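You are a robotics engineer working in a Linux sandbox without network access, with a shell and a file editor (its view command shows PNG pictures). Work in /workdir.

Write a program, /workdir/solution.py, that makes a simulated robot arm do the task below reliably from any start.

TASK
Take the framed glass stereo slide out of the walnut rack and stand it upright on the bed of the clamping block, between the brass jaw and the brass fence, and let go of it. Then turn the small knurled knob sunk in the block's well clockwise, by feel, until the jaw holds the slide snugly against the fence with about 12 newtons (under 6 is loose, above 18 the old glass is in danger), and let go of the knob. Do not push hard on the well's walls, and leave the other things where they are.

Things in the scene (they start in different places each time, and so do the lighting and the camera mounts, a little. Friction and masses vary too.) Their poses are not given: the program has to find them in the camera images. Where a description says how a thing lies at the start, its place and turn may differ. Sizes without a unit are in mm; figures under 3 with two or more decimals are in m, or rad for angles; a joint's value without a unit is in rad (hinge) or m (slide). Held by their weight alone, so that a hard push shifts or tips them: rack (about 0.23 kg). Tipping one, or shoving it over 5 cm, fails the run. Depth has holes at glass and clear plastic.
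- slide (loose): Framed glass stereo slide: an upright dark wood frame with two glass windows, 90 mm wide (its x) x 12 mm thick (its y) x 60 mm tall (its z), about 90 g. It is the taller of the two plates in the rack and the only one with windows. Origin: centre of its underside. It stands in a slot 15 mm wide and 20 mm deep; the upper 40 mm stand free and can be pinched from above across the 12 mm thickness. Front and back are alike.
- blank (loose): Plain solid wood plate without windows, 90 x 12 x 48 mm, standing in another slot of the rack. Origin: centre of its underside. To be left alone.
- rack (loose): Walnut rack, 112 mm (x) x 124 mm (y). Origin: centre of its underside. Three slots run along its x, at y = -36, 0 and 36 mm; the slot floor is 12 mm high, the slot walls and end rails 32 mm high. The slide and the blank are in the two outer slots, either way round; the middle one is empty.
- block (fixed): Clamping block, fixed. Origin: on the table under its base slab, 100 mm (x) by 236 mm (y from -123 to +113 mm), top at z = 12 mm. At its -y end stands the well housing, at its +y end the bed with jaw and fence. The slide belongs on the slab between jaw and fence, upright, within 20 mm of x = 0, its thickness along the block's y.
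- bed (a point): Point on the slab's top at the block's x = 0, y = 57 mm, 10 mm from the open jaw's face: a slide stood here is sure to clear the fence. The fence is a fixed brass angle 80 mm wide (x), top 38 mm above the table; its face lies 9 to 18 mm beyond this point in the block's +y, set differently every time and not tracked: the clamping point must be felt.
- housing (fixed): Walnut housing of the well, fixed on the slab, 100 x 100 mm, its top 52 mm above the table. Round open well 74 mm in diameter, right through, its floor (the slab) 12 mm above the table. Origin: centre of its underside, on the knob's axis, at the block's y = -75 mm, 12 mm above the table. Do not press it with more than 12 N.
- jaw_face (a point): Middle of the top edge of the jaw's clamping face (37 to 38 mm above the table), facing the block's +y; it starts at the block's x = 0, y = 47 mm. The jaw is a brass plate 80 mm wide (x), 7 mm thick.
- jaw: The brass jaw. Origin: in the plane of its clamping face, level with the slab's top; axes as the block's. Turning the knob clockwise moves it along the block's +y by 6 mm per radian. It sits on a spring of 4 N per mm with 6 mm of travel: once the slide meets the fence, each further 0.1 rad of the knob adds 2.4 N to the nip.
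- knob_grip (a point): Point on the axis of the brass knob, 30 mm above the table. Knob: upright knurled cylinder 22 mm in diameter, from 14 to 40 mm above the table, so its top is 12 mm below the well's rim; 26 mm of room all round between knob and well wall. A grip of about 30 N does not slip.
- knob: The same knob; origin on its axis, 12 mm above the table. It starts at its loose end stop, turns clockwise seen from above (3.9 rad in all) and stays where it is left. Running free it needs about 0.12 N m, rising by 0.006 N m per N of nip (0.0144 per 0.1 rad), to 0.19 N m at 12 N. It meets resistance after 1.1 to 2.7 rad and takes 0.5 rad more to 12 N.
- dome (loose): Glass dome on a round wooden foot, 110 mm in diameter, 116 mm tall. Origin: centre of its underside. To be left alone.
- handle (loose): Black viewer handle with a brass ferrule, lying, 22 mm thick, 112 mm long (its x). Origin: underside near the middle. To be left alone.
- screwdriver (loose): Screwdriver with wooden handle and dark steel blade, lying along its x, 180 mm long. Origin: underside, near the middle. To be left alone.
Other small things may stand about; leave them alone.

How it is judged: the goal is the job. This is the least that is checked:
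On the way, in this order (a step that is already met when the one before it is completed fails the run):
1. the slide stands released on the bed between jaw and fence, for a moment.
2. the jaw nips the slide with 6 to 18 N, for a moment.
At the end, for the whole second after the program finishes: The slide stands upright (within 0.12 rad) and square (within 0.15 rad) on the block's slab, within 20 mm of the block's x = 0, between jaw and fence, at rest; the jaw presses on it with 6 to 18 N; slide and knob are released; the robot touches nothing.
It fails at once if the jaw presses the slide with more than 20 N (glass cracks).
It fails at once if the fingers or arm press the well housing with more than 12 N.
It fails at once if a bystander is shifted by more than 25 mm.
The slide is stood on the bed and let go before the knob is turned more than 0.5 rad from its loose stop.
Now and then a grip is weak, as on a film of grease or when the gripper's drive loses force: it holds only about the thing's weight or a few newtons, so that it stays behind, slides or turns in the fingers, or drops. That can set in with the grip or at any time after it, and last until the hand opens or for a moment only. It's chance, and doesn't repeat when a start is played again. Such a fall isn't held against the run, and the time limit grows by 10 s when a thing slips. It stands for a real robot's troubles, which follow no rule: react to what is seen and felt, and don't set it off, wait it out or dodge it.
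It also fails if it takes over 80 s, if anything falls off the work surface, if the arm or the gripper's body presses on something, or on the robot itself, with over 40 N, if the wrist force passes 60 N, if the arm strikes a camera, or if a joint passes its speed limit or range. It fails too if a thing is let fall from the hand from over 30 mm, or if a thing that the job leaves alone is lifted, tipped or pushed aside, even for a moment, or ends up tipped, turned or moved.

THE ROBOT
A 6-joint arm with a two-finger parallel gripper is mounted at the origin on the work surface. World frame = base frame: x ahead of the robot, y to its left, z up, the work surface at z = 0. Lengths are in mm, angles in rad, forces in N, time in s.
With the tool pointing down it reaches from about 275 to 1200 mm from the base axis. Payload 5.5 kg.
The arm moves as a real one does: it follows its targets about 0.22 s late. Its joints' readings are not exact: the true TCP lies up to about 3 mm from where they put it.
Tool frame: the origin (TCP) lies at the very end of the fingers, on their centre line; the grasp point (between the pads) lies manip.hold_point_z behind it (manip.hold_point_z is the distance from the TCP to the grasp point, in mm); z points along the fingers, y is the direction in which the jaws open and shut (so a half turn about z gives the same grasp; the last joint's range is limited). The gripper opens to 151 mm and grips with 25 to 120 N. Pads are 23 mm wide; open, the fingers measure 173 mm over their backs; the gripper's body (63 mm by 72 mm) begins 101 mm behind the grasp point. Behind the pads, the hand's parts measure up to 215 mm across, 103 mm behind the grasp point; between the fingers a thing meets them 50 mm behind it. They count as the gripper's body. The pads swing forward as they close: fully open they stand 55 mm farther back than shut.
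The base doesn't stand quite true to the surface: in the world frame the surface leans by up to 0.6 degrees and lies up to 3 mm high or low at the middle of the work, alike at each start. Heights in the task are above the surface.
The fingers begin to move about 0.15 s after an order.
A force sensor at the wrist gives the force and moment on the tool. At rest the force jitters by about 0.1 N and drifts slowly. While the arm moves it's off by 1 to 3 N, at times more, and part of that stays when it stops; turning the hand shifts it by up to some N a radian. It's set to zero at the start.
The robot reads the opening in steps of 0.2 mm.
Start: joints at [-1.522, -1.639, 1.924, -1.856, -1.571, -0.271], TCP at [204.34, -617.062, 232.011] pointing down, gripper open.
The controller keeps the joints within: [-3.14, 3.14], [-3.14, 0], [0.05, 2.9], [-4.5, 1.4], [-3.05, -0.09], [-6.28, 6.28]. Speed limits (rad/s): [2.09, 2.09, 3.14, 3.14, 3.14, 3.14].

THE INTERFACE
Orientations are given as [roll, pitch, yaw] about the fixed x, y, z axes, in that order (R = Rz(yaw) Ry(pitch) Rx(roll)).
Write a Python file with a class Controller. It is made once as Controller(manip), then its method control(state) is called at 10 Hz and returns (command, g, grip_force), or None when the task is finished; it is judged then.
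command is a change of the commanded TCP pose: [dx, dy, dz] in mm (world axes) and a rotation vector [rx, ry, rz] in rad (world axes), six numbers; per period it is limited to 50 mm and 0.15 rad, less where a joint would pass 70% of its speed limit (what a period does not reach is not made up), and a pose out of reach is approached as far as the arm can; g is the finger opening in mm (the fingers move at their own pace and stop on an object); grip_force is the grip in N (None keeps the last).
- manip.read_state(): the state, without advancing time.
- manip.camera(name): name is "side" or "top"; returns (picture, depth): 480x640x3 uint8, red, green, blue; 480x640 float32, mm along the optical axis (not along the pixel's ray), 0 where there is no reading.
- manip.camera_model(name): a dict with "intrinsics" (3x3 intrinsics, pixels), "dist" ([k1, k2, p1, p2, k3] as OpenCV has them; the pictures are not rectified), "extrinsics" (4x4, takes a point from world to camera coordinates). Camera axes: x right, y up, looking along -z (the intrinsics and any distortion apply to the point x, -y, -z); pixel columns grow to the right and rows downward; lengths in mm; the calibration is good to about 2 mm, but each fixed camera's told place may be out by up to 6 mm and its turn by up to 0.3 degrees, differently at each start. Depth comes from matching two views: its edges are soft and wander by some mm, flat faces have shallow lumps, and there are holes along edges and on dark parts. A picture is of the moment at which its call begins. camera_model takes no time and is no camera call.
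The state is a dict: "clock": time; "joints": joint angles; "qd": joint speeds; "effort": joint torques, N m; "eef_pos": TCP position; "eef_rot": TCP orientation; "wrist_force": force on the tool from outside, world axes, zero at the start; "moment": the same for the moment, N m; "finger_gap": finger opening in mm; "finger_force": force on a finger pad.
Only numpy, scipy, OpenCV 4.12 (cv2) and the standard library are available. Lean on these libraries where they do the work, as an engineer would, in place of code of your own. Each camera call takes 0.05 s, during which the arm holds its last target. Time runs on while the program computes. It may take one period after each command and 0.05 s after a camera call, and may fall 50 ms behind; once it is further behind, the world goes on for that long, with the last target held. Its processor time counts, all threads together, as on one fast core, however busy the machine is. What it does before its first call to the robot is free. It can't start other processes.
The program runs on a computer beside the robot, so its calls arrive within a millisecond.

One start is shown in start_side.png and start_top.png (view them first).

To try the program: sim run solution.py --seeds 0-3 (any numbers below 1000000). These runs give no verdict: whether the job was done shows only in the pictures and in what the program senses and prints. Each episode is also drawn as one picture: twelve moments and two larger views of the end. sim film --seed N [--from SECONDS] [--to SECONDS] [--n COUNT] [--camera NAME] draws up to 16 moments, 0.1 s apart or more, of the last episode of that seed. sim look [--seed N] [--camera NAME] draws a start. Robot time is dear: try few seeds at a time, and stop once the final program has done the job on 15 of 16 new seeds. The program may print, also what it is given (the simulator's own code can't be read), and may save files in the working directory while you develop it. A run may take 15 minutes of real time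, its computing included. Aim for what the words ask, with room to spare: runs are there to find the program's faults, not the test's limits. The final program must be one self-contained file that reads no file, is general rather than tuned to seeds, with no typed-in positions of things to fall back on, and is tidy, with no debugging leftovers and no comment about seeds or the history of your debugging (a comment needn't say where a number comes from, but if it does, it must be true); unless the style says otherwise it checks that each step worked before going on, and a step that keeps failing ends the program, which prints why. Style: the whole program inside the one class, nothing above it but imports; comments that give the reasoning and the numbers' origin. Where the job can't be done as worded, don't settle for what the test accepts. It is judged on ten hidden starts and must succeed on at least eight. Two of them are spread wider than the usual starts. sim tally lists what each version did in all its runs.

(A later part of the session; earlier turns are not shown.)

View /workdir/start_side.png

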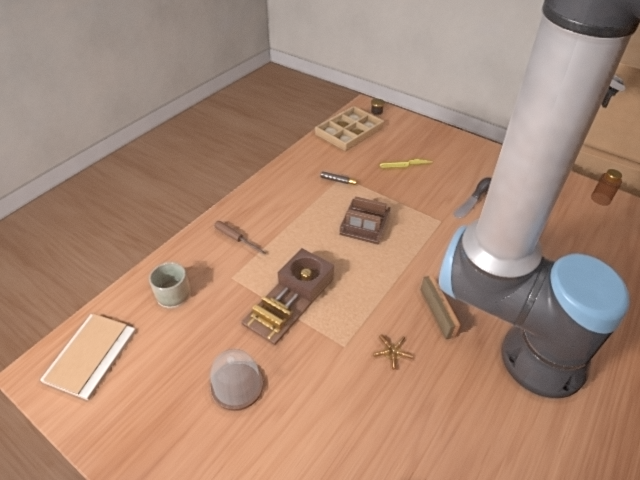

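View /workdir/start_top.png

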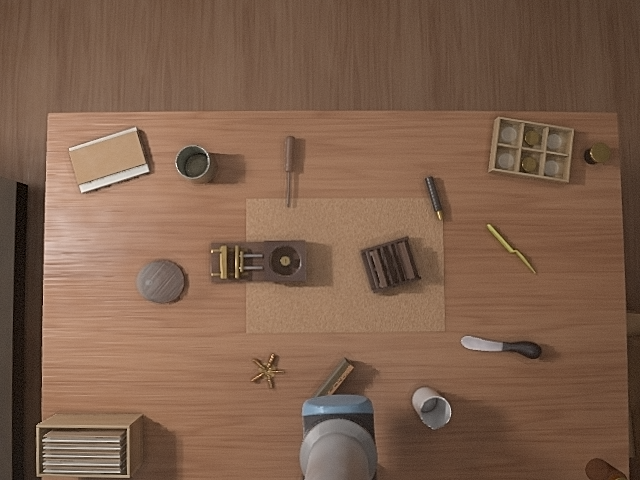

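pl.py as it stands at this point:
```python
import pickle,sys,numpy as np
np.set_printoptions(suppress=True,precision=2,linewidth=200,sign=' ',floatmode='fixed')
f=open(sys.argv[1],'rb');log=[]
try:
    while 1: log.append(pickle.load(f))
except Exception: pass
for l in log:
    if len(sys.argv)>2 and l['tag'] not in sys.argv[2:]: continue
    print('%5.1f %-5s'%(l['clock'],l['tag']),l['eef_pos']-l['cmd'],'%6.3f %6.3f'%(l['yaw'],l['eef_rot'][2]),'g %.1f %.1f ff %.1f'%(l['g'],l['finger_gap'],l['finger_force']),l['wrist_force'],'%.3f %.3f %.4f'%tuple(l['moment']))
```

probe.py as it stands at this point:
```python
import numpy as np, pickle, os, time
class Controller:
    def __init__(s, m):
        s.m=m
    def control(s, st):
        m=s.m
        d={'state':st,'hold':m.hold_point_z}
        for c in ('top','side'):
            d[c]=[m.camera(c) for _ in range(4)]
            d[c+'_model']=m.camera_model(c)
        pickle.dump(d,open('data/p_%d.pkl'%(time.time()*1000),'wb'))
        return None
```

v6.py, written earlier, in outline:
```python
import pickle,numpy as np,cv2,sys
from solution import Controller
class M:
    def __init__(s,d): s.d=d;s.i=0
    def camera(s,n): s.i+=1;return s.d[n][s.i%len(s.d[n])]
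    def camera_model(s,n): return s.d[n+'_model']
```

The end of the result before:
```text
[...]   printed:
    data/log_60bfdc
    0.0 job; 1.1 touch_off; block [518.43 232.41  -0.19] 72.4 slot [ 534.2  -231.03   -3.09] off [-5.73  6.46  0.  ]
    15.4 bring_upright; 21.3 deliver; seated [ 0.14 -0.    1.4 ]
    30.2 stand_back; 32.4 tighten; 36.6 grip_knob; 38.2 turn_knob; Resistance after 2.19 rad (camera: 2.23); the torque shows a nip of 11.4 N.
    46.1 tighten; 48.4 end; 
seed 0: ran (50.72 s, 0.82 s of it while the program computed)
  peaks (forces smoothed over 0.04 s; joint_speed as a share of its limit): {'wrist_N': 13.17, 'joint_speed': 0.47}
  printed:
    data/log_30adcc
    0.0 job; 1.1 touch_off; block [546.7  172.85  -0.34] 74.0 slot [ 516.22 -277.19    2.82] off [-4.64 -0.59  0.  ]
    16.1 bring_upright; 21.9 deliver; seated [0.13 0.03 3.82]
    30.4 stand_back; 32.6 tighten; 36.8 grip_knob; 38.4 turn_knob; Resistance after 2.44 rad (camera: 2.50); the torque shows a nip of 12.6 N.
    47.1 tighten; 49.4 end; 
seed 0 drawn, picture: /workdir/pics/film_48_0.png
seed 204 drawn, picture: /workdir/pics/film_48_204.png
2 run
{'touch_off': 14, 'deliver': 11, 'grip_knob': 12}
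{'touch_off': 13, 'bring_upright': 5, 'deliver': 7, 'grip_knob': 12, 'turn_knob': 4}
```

```bash
cd /workdir; python3 pl.py data/log_30adcc.pkl deliver | awk 'NR%6==0 || NR>64' | cut -c1-130; md5sum solution.py; sim run solution.py --seeds 300-303 | grep -v drawn; sim run solution.py --seeds 304-307| grep -v drawn
```

```text
 22.4 deliver [ -7.68   1.65 -20.16] -0.322 -0.322 g 0.0 9.0 ff 44.9 [-0.98 -0.01 -0.93] -0.009 0.038 0.0112
 23.0 deliver [ -50.50 -104.53    0.01] -0.329 -0.325 g 0.0 9.0 ff 44.9 [-1.48 -0.85 -1.13] -0.313 -0.036 -0.0019
 23.6 deliver [   6.20 -126.01   -0.08] -0.337 -0.333 g 0.0 9.0 ff 44.9 [ 0.61  0.01 -0.99] 0.000 -0.050 0.0060
 24.2 deliver [ 39.85 -39.54  -0.03] -0.343 -0.340 g 0.0 9.0 ff 44.9 [-0.15  1.86 -0.38] 0.338 0.046 -0.0025
 24.8 deliver [ 0.64 -0.29 30.17] -0.343 -0.343 g 0.0 9.0 ff 44.9 [-1.01 -0.14 -0.63] 0.002 0.066 0.0122
 25.4 deliver [-0.16 -0.03  1.55] -0.343 -0.343 g 0.0 9.0 ff 44.9 [-0.49  0.10 -1.10] 0.015 0.032 -0.0068
 26.0 deliver [-0.10 -0.00  3.05] -0.343 -0.343 g 0.0 9.0 ff 44.9 [-0.69 -0.12 -0.79] 0.016 0.047 -0.0008
 26.6 deliver [-0.11 -0.02  3.05] -0.343 -0.343 g 0.0 9.0 ff 44.9 [-0.84 -0.07 -1.05] 0.007 0.040 0.0023
 27.2 deliver [-0.10 -0.02  3.06] -0.343 -0.343 g 0.0 9.0 ff 44.9 [-0.62 -0.00 -1.10] 0.023 0.046 0.0126
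 27.8 deliver [-0.10 -0.02  3.05] -0.343 -0.343 g 0.0 9.0 ff 44.9 [-0.62 -0.03 -0.95] -0.001 0.043 -0.0008
 28.3 deliver [-0.10 -0.02  3.06] -0.343 -0.343 g 0.0 9.0 ff 44.9 [-0.76  0.08 -1.04] 0.008 0.055 0.0043
 28.4 deliver [-0.10 -0.02  2.06] -0.343 -0.343 g 0.0 9.0 ff 44.9 [-0.84 -0.03 -0.73] 0.003 0.043 -0.0010
 28.5 deliver [-0.11 -0.02  1.09] -0.343 -0.343 g 0.0 9.0 ff 44.9 [-0.72 -0.37 -1.16] -0.002 0.052 0.0124
 28.6 deliver [-0.13 -0.03  0.44] -0.343 -0.343 g 0.0 9.0 ff 44.9 [-0.52 -0.03 -1.20] -0.004 0.048 -0.0021
 28.7 deliver [-0.13 -0.02  0.13] -0.343 -0.343 g 0.0 9.0 ff 44.9 [-0.40  0.08 -1.01] 0.008 0.044 0.0105
 28.8 deliver [-0.08 -0.02  0.04] -0.343 -0.343 g 0.0 9.0 ff 45.0 [-0.68 -0.01 -0.40] -0.011 0.083 -0.0019
 28.9 deliver [-0.06 -0.02  0.00] -0.343 -0.343 g 0.0 9.0 ff 45.0 [-0.85 -0.01 -0.09] -0.008 0.137 0.0004
 29.0 deliver [-0.06 -0.00  0.48] -0.343 -0.343 g 0.0 9.0 ff 45.0 [-0.74  0.10  0.19] 0.005 0.126 -0.0057
 29.1 deliver [-0.04 -0.00  0.97] -0.343 -0.343 g 0.0 9.0 ff 45.0 [-0.76  0.08  0.28] 0.012 0.149 0.0087
 29.2 deliver [ 0.02  0.01  1.35] -0.343 -0.343 g 0.0 9.0 ff 45.3 [-1.24  0.03  1.54] 0.016 0.268 0.0015
 29.3 deliver [ 0.00  0.00 -1.00] -0.343 -0.343 g 0.0 9.0 ff 45.6 [-2.15  0.24  4.38] 0.056 0.475 -0.0162
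 29.4 deliver [ 0.14  0.02 -0.38] -0.343 -0.343 g 0.0 9.0 ff 46.0 [-2.73  0.29  6.41] 0.059 0.680 -0.0090
 29.5 deliver [ 0.21 -0.02 -0.05] -0.343 -0.343 g 0.0 9.0 ff 45.2 [-0.15  0.08  0.81] -0.083 -0.277 0.0107
 29.6 deliver [ 0.10 -0.02  0.07] -0.343 -0.343 g 0.0 9.0 ff 45.1 [-0.49  0.03  0.00] -0.039 -0.148 0.0228
 29.7 deliver [ 0.08 -0.02  0.07] -0.343 -0.343 g 11.0 9.0 ff 45.1 [-0.33 -0.10  0.06] -0.030 -0.152 0.0146
 29.8 deliver [ 0.08 -0.01  0.07] -0.343 -0.343 g 13.0 9.0 ff 45.1 [-0.41  0.06  0.20] -0.045 -0.121 0.0017
 29.9 deliver [-0.01 -0.01 -0.00] -0.343 -0.343 g 16.0 10.9 ff 15.5 [-0.66  0.14 -1.24] 0.003 0.067 0.0035
 30.0 deliver [-0.07 -0.01 -0.05] -0.343 -0.343 g 22.0 12.9 ff 0.0 [-0.65  0.02 -0.06] 0.003 0.037 0.0190
 30.1 deliver [ 0.00 -0.00  0.00] -0.343 -0.343 g 32.0 15.9 ff 0.0 [-0.58 -0.10 -0.00] -0.002 0.049 -0.0010
 30.2 deliver [ 0.01 -0.01  0.00] -0.343 -0.343 g 32.0 21.3 ff 0.0 [-0.60 -0.17  0.12] -0.005 0.042 0.0087
 30.3 deliver [ 0.00 -0.01  0.01] -0.343 -0.343 g 32.0 28.4 ff 0.0 [-0.65 -0.08  0.10] -0.016 0.045 0.0086
4e98e702940f77e9fc4a61985c07322d  solution.py
seed 300: ran (49.92 s, 0.92 s of it while the program computed)
  peaks (forces smoothed over 0.04 s; joint_speed as a share of its limit): {'wrist_N': 11.16, 'joint_speed': 0.42}
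  printed:
    Resistance after 1.91 rad (camera: 1.91); the torque shows a nip of 11.8 N.
seed 301: ran (48.85 s, 0.85 s of it while the program computed)
  peaks (forces smoothed over 0.04 s; joint_speed as a share of its limit): {'wrist_N': 11.3, 'joint_speed': 0.42}
  printed:
    Resistance after 1.92 rad (camera: 1.97); the torque shows a nip of 12.0 N.
seed 302: ran (49.46 s, 0.86 s of it while the program computed)
  peaks (forces smoothed over 0.04 s; joint_speed as a share of its limit): {'wrist_N': 12.54, 'joint_speed': 0.52}
  printed:
    Resistance after 2.57 rad (camera: 2.63); the torque shows a nip of 11.5 N.
seed 303: ran (48.04 s, 0.84 s of it while the program computed)
  peaks (forces smoothed over 0.04 s; joint_speed as a share of its limit): {'wrist_N': 12.12, 'joint_speed': 0.47}
  printed:
    Resistance after 1.52 rad (camera: 1.58); the torque shows a nip of 11.9 N.
4 run
seed 304: ran (56.94 s, 0.99 s of it while the program computed)
  peaks (forces smoothed over 0.04 s; joint_speed as a share of its limit): {'wrist_N': 10.55, 'joint_speed': 0.53}
  printed:
    The slide is not in the fingers.
    The slide is still upright; pinching it again.
    Resistance after 1.17 rad (camera: 1.47); the torque shows a nip of 12.1 N.
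seed 305: ran (49.88 s, 0.98 s of it while the program computed)
  peaks (forces smoothed over 0.04 s; joint_speed as a share of its limit): {'wrist_N': 14.44, 'joint_speed': 0.52}
  printed:
    Resistance after 2.23 rad (camera: 2.12); the torque shows a nip of 12.4 N.
seed 306: ran (49.86 s, 0.86 s of it while the program computed)
  peaks (forces smoothed over 0.04 s; joint_speed as a share of its limit): {'wrist_N': 12.49, 'joint_speed': 0.58}
  printed:
    Resistance after 1.89 rad (camera: 1.95); the torque shows a nip of 12.6 N.
seed 307: ran (48.54 s, 0.84 s of it while the program computed)
  peaks (forces smoothed over 0.04 s; joint_speed as a share of its limit): {'wrist_N': 12.64, 'joint_speed': 0.44}
  printed:
    Resistance after 1.16 rad (camera: 1.14); the torque shows a nip of 13.3 N.
4 run
```

```bash
cd /workdir; sim run solution.py --seeds 308-311 | grep -v drawn; sim run solution.py --seeds 312-315| grep -v drawn; cp pics/film_*_304.png o2.png; sim tally | tail -4; python3 - <<'E'
import cv2,glob,numpy as np
ims=[]
for s in range(300,316):
    im=cv2.imread(glob.glob(f'pics/film_*_{s}.png')[0])[675:,600:][150:370,170:430]
    im=cv2.resize(im,None,fx=1.8,fy=1.8,interpolation=cv2.INTER_CUBIC);im=np.clip(im*(135/im.mean()),0,255).astype(np.uint8);cv2.putText(im,str(s),(5,22),0,.7,(255,255,255),2);ims.append(im)
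cv2.imwrite('o1.png',np.vstack([np.hstack(ims[i:i+4]) for i in range(0,16,4)]))
E
```

View /workdir/o2.png

View /workdir/o1.png

```text
seed 308: ran (48.71 s, 0.71 s of it while the program computed)
  peaks (forces smoothed over 0.04 s; joint_speed as a share of its limit): {'wrist_N': 14.69, 'joint_speed': 0.53}
  printed:
    Resistance after 1.72 rad (camera: 1.70); the torque shows a nip of 12.0 N.
seed 309: ran (2.36 s, 0.81 s of it while the program computed)
  peaks (forces smoothed over 0.04 s; joint_speed as a share of its limit): {'wrist_N': 0.03, 'joint_speed': 0.0}
  printed:
    Giving up: the slide cannot be told from the blank
seed 310: ran (47.98 s, 0.98 s of it while the program computed)
  peaks (forces smoothed over 0.04 s; joint_speed as a share of its limit): {'wrist_N': 12.19, 'joint_speed': 0.44}
  printed:
    Resistance after 1.12 rad (camera: 1.08); the torque shows a nip of 12.1 N.
seed 311: ran (47.64 s, 0.84 s of it while the program computed)
  peaks (forces smoothed over 0.04 s; joint_speed as a share of its limit): {'wrist_N': 12.39, 'joint_speed': 0.56}
  printed:
    Resistance after 1.25 rad (camera: 1.25); the torque shows a nip of 11.6 N.
4 run
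seed 312: ran (48.66 s, 0.86 s of it while the program computed)
  peaks (forces smoothed over 0.04 s; joint_speed as a share of its limit): {'wrist_N': 13.9, 'joint_speed': 0.46}
  printed:
    Resistance after 2.55 rad (camera: 2.60); the torque shows a nip of 12.2 N.
seed 313: ran (49.07 s, 0.77 s of it while the program computed)
  peaks (forces smoothed over 0.04 s; joint_speed as a share of its limit): {'wrist_N': 9.98, 'joint_speed': 0.41}
  printed:
    Resistance after 1.96 rad (camera: 2.09); the torque shows a nip of 11.8 N.
seed 314: ran (49.77 s, 0.97 s of it while the program computed)
  peaks (forces smoothed over 0.04 s; joint_speed as a share of its limit): {'wrist_N': 12.45, 'joint_speed': 0.49}
  printed:
    Resistance after 1.84 rad (camera: 1.89); the torque shows a nip of 12.1 N.
seed 315: ran (46.56 s, 0.86 s of it while the program computed)
  peaks (forces smoothed over 0.04 s; joint_speed as a share of its limit): {'wrist_N': 12.25, 'joint_speed': 0.49}
  printed:
    Resistance after 1.45 rad (camera: 1.46); the torque shows a nip of 12.9 N.
4 run
version 12, dev.py: 3 runs, on seeds 0,3,204; peak wrist force 63 N, highest fall 58 mm, largest shift of a thing to be left alone 52 mm
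version 13, solution.py: 8 runs, on seeds 200-207; peak wrist force 63 N, highest fall 0 mm, largest shift of a thing to be left alone 2 mm
version 14, dev.py: 2 runs, on seeds 0,204; peak wrist force 14 N, highest fall 0 mm, largest shift of a thing to be left alone 1 mm
version 15, solution.py as it stands: 16 runs, on seeds 300-315; peak wrist force 15 N, highest fall 0 mm, largest shift of a thing to be left alone 4 mm
Traceback (most recent call last):
  File "<stdin>", line 4, in <module>
IndexError: list index out of range
```

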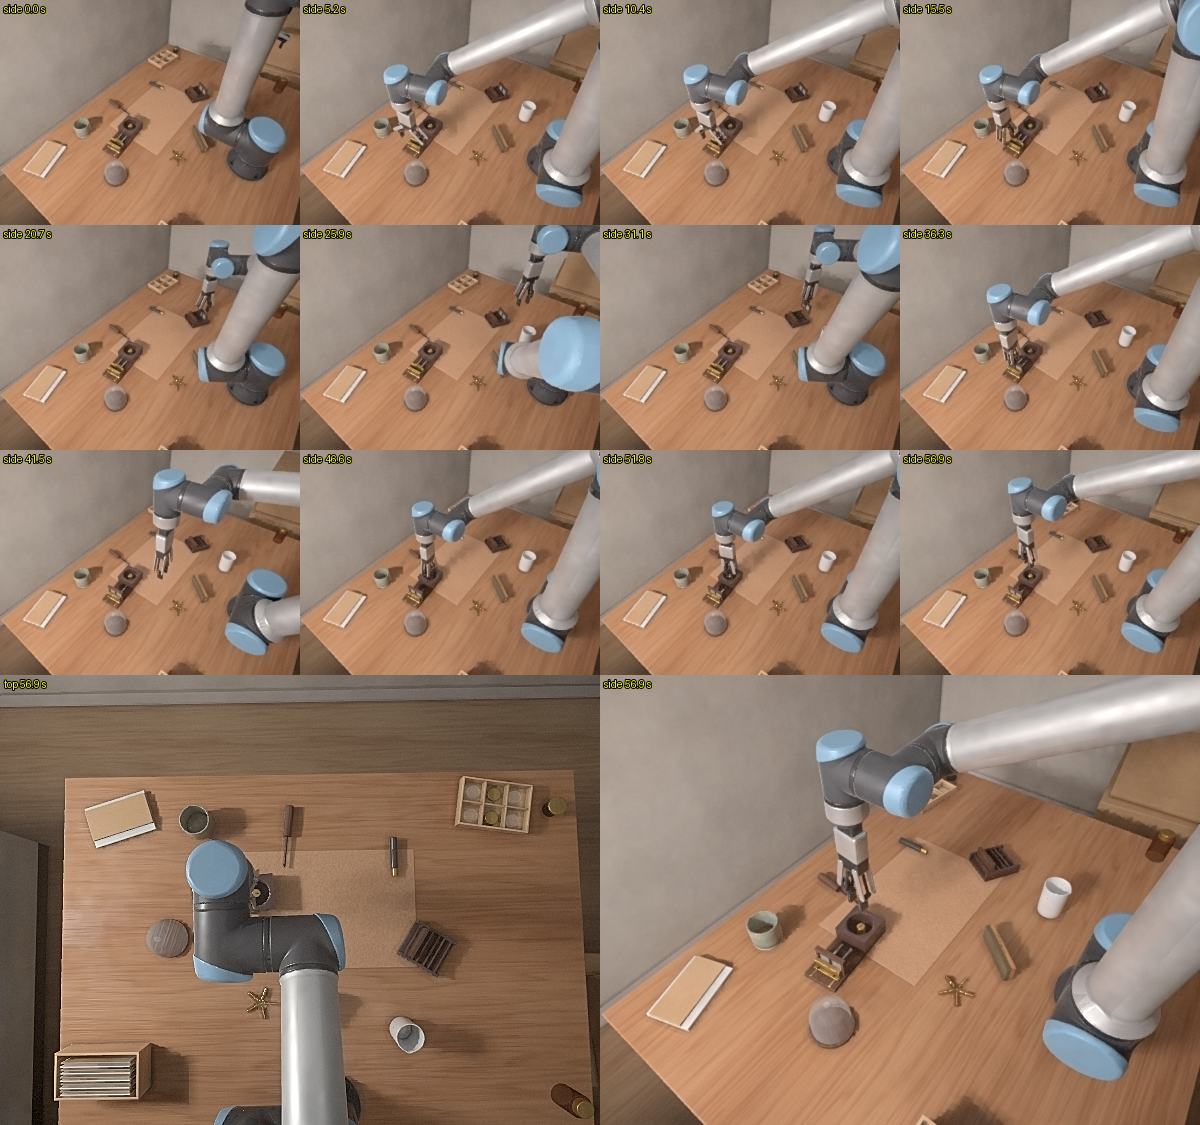

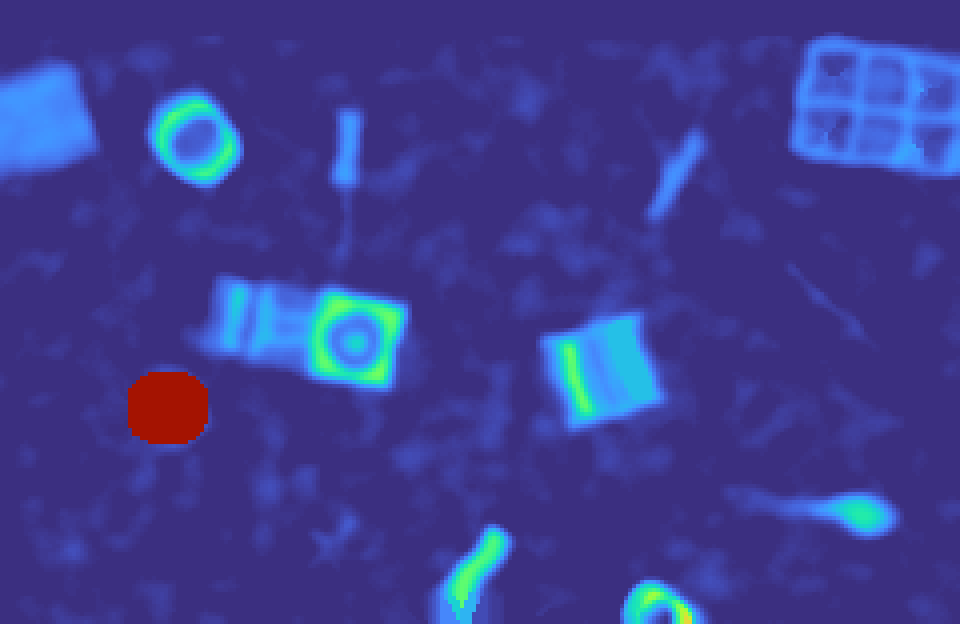

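```bash
cd /workdir; sim tally; sim run probe.py --seeds 309-309; mv data/p_*.pkl data/s309.pkl; cat > v7.py <<'E'
from v6 import *
np.set_printoptions(suppress=True,precision=2)
d=pickle.load(open('data/s309.pkl','rb'));c=Controller(M(d));v=c.look(4);H,_=c.height_map(v)
r=c.match(H,c.rack_shape,100,'r');print(r,c.match(H,c.block_shape,145,'b'))
a=cv2.resize(cv2.applyColorMap(np.clip(H[::-1,::-1]*3+10,0,255).astype(np.uint8),cv2.COLORMAP_TURBO),(1280,832),interpolation=0)
cv2.imwrite('o1.png',np.vstack([np.hstack([d['top'][0][0],d['side'][0][0]])[...,::-1],a]))
E
python3 v7.py; python3 v6.py data/log_bc24f8_[12].snap >/dev/null
```

View /workdir/o1.png

View /workdir/pics/film_37_3.png

```text
versions 1-3: 9 runs
version 4, e1.py: 1 runs, on seeds 0; peak wrist force 25 N, highest fall 0 mm, largest shift of a thing to be left alone 0 mm
version 5, dev.py: 2 runs, on seeds 0-1; peak wrist force 63 N, highest fall 0 mm, largest shift of a thing to be left alone 0 mm
version 6, dev.py: 5 runs, on seeds 0,2-5; peak wrist force 26 N, highest fall 0 mm, largest shift of a thing to be left alone 2 mm
version 7, dev.py: 2 runs, on seeds 2,6; peak wrist force 25 N, highest fall 22 mm, largest shift of a thing to be left alone 3 mm
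version 8, dev.py: 4 runs, on seeds 0-1,3-4; peak wrist force 27 N, highest fall 0 mm, largest shift of a thing to be left alone 1 mm
version 9, dev.py: 4 runs, on seeds 1,3,5,7; peak wrist force 22 N, highest fall 42 mm, largest shift of a thing to be left alone 4 mm
version 10, dev.py: 4 runs, on seeds 0,2,4,6; peak wrist force 32 N, highest fall 39 mm, largest shift of a thing to be left alone 3 mm
version 11, solution.py: 4 runs, on seeds 100-103; peak wrist force 29 N, highest fall 0 mm, largest shift of a thing to be left alone 2 mm
version 12, dev.py: 3 runs, on seeds 0,3,204; peak wrist force 63 N, highest fall 58 mm, largest shift of a thing to be left alone 52 mm
version 13, solution.py: 8 runs, on seeds 200-207; peak wrist force 63 N, highest fall 0 mm, largest shift of a thing to be left alone 2 mm
version 14, dev.py: 2 runs, on seeds 0,204; peak wrist force 14 N, highest fall 0 mm, largest shift of a thing to be left alone 1 mm
version 15, solution.py as it stands: 16 runs, on seeds 300-315; peak wrist force 15 N, highest fall 0 mm, largest shift of a thing to be left alone 4 mm
seed 309: ran (1.7 s)
  peaks (forces smoothed over 0.04 s; joint_speed as a share of its limit): {'wrist_N': 0.03, 'joint_speed': 0.0}
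1 run
[ 577.5  -157.5     0.13] [572.5   87.5    0.13]
```

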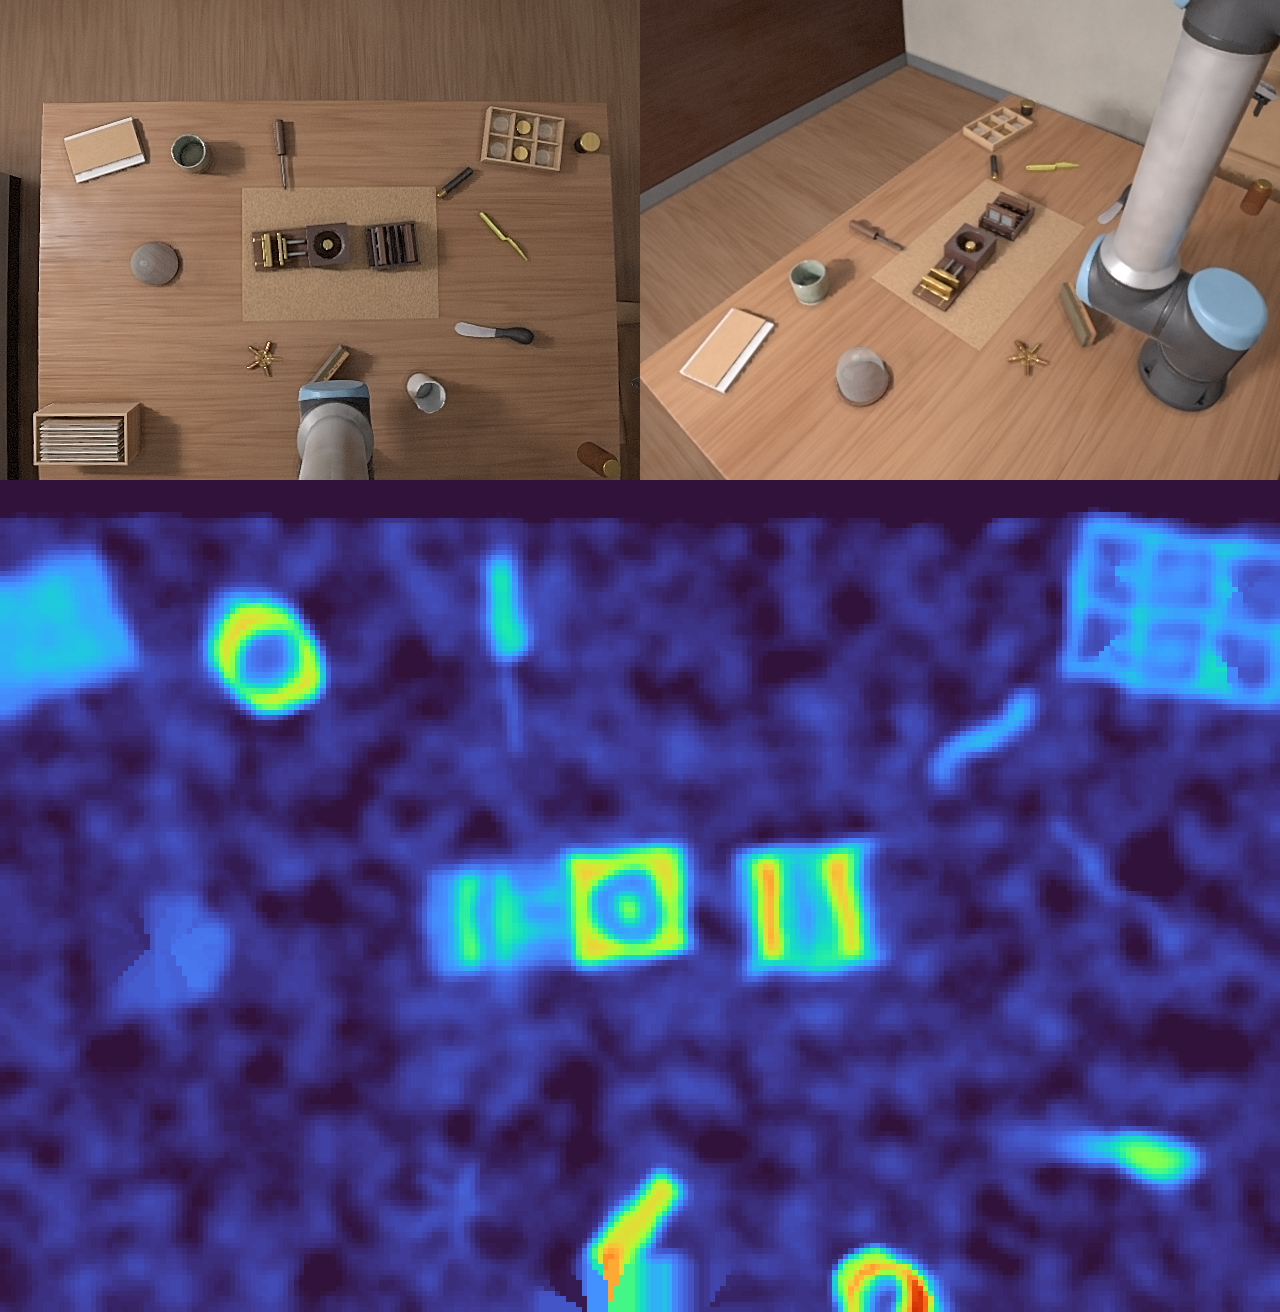

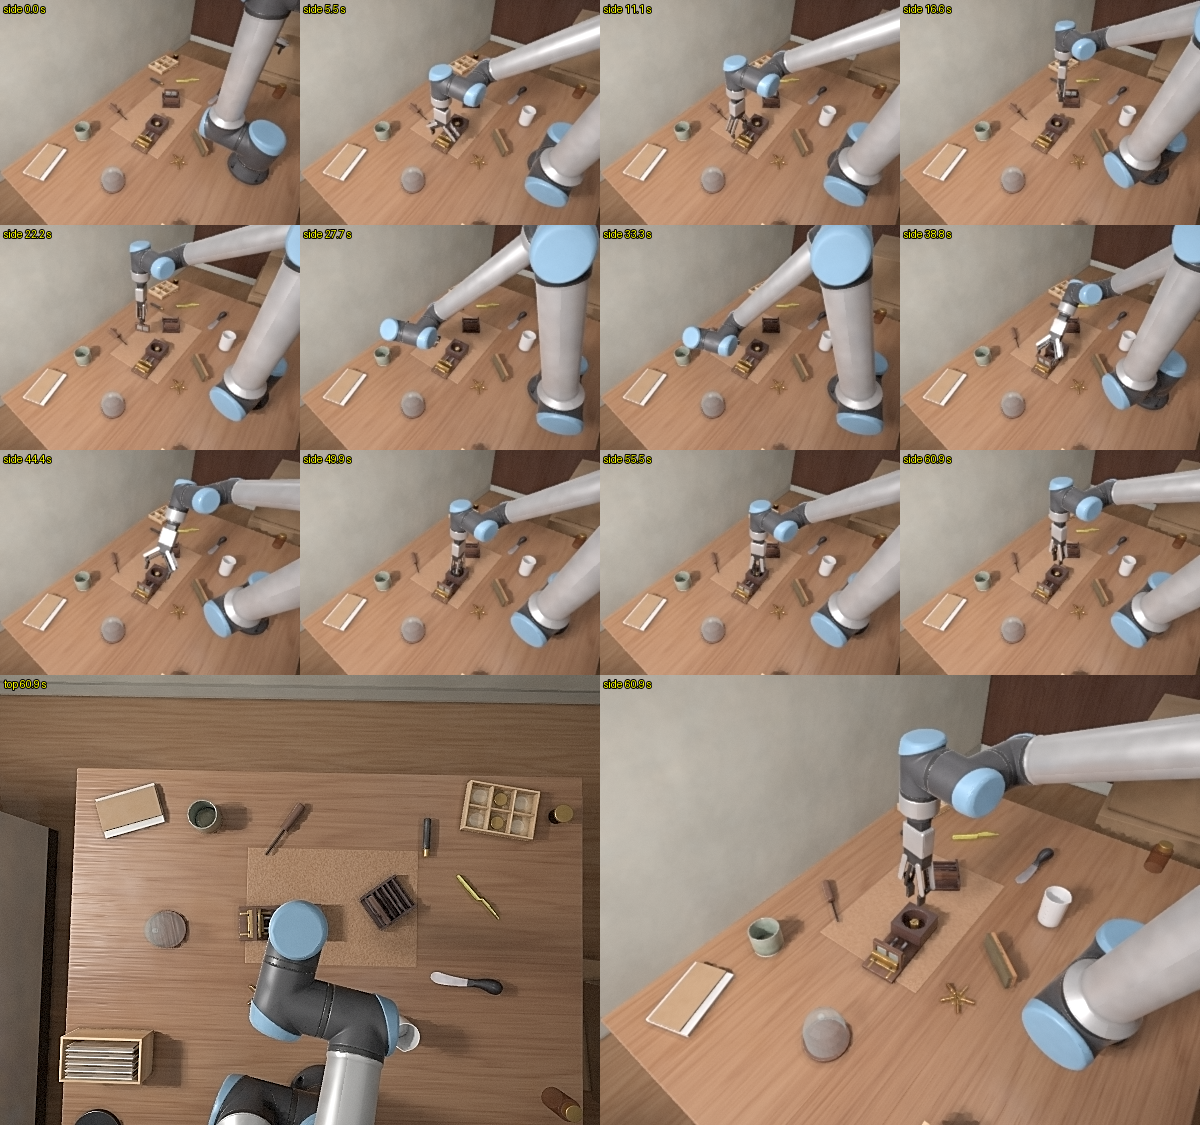

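```bash
cd /workdir; for i in 320 321 322 323 324 325; do sim run probe.py --seeds $i-$i >/dev/null; mv data/p_*.pkl data/s$i.pkl; done; cat > v8.py <<'E'
from v6 import *
from scipy import ndimage
np.set_printoptions(suppress=True,precision=2);ims=[]
for i in list(range(8))+[309]+list(range(320,326)):
    d=pickle.load(open(f'data/s{i}.pkl','rb'));c=Controller(M(d));view=c.look(4);H,_=c.height_map(view)
    rack=c.match(H,c.rack_shape,100,'r');(pic,depth),model=d['side'][0],d['side_model']
    x,y=((view["points"][:,:2]-rack[:2])@c.spin(rack[2])).T
    sv={"model":model,"pose":c.OPENCV_AXES@model["extrinsics"]}
    along,up=np.mgrid[-30:31:3,36:55:3].reshape(2,-1);out=[]
    pic=pic.astype(np.float32);pale=(pic[...,2]>.8*pic[...,0])&(depth==0)
    glass=cv2.morphologyEx(np.uint8(pale),cv2.MORPH_OPEN,np.ones((3,3)))
    u=c.project(sv,[np.r_[rack[:2],40]])[0].astype(int);o=np.clip(pic[...,::-1]*1.3,0,255).astype(np.uint8);o[glass>0]=(255,200,0);o=cv2.resize(o[u[1]-35:u[1]+35,u[0]-35:u[0]+35],None,fx=5,fy=5,interpolation=0)
    for side in(1,-1):
        h=np.percentile(view["points"][(abs(x)<35)&(abs(y-36*side)<12),2],85)
        w=np.c_[np.c_[along,np.full(len(along),36*side)]@c.spin(rack[2]).T+rack[:2],up];px=c.project(sv,w)
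        f=lambda im:ndimage.map_coordinates(np.float32(im),px.T[::-1],order=0).mean()
        out+=[h,f(depth==0),f(glass),f(cv2.dilate(glass,np.ones((5,5))))]
        for q in px[::3]: cv2.circle(o,tuple(((q-u+35.5)*5).astype(int)),1,(0,255,0) if side>0 else (0,0,255),-1)
    print(i,rack,np.array(out[:4]),np.array(out[4:]));ims.append(o)
cv2.imwrite('o1.png',np.vstack([np.hstack(ims[i:i+5]) for i in(0,5,10)]))
E
python3 v8.py
```

View /workdir/o1.png

```text
0 [ 527.5  -242.5     2.88] [68.88  0.44  0.38  0.86] [55.18  0.    0.    0.  ]
1 [ 602.5  -182.5    -0.13] [64.83  0.69  0.69  0.99] [53.67  0.    0.    0.  ]
2 [ 557.5  -137.5     0.26] [61.88  0.5   0.49  0.99] [53.71  0.06  0.    0.  ]
3 [ 567.5  -187.5    -2.49] [64.62  0.64  0.63  1.  ] [51.4  0.   0.   0. ]
4 [ 592.5  -282.5    -0.13] [65.36  0.36  0.31  0.89] [54.54  0.08  0.    0.  ]
5 [ 597.5  -262.5    -3.14] [67.52  0.42  0.19  0.7 ] [53.36  0.29  0.    0.  ]
6 [ 582.5  -302.5     3.01] [65.41  0.39  0.33  0.9 ] [51.11  0.    0.    0.  ]
7 [ 517.5  -152.5    -2.88] [64.71  0.47  0.42  0.91] [53.71  0.01  0.    0.  ]
309 [ 577.5  -157.5     0.13] [59.73  0.15  0.01  0.43] [54.61  0.24  0.    0.  ]
320 [ 617.5  -287.5     3.01] [64.34  0.77  0.73  1.  ] [53.81  0.    0.    0.  ]
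321 [ 567.5  -337.5    -2.62] [66.8   0.87  0.84  1.  ] [57.23  0.03  0.    0.  ]
322 [ 572.5  -147.5    -3.01] [63.83  0.37  0.29  0.82] [52.52  0.01  0.    0.  ]
323 [ 412.5  -347.5     2.88] [67.04  0.47  0.29  0.8 ] [54.05  0.22  0.    0.  ]
324 [ 487.5  -322.5     2.62] [67.39  0.71  0.65  0.98] [53.43  0.02  0.    0.  ]
325 [ 447.5  -227.5     2.88] [68.35  0.31  0.24  0.78] [55.46  0.26  0.    0.  ]
```

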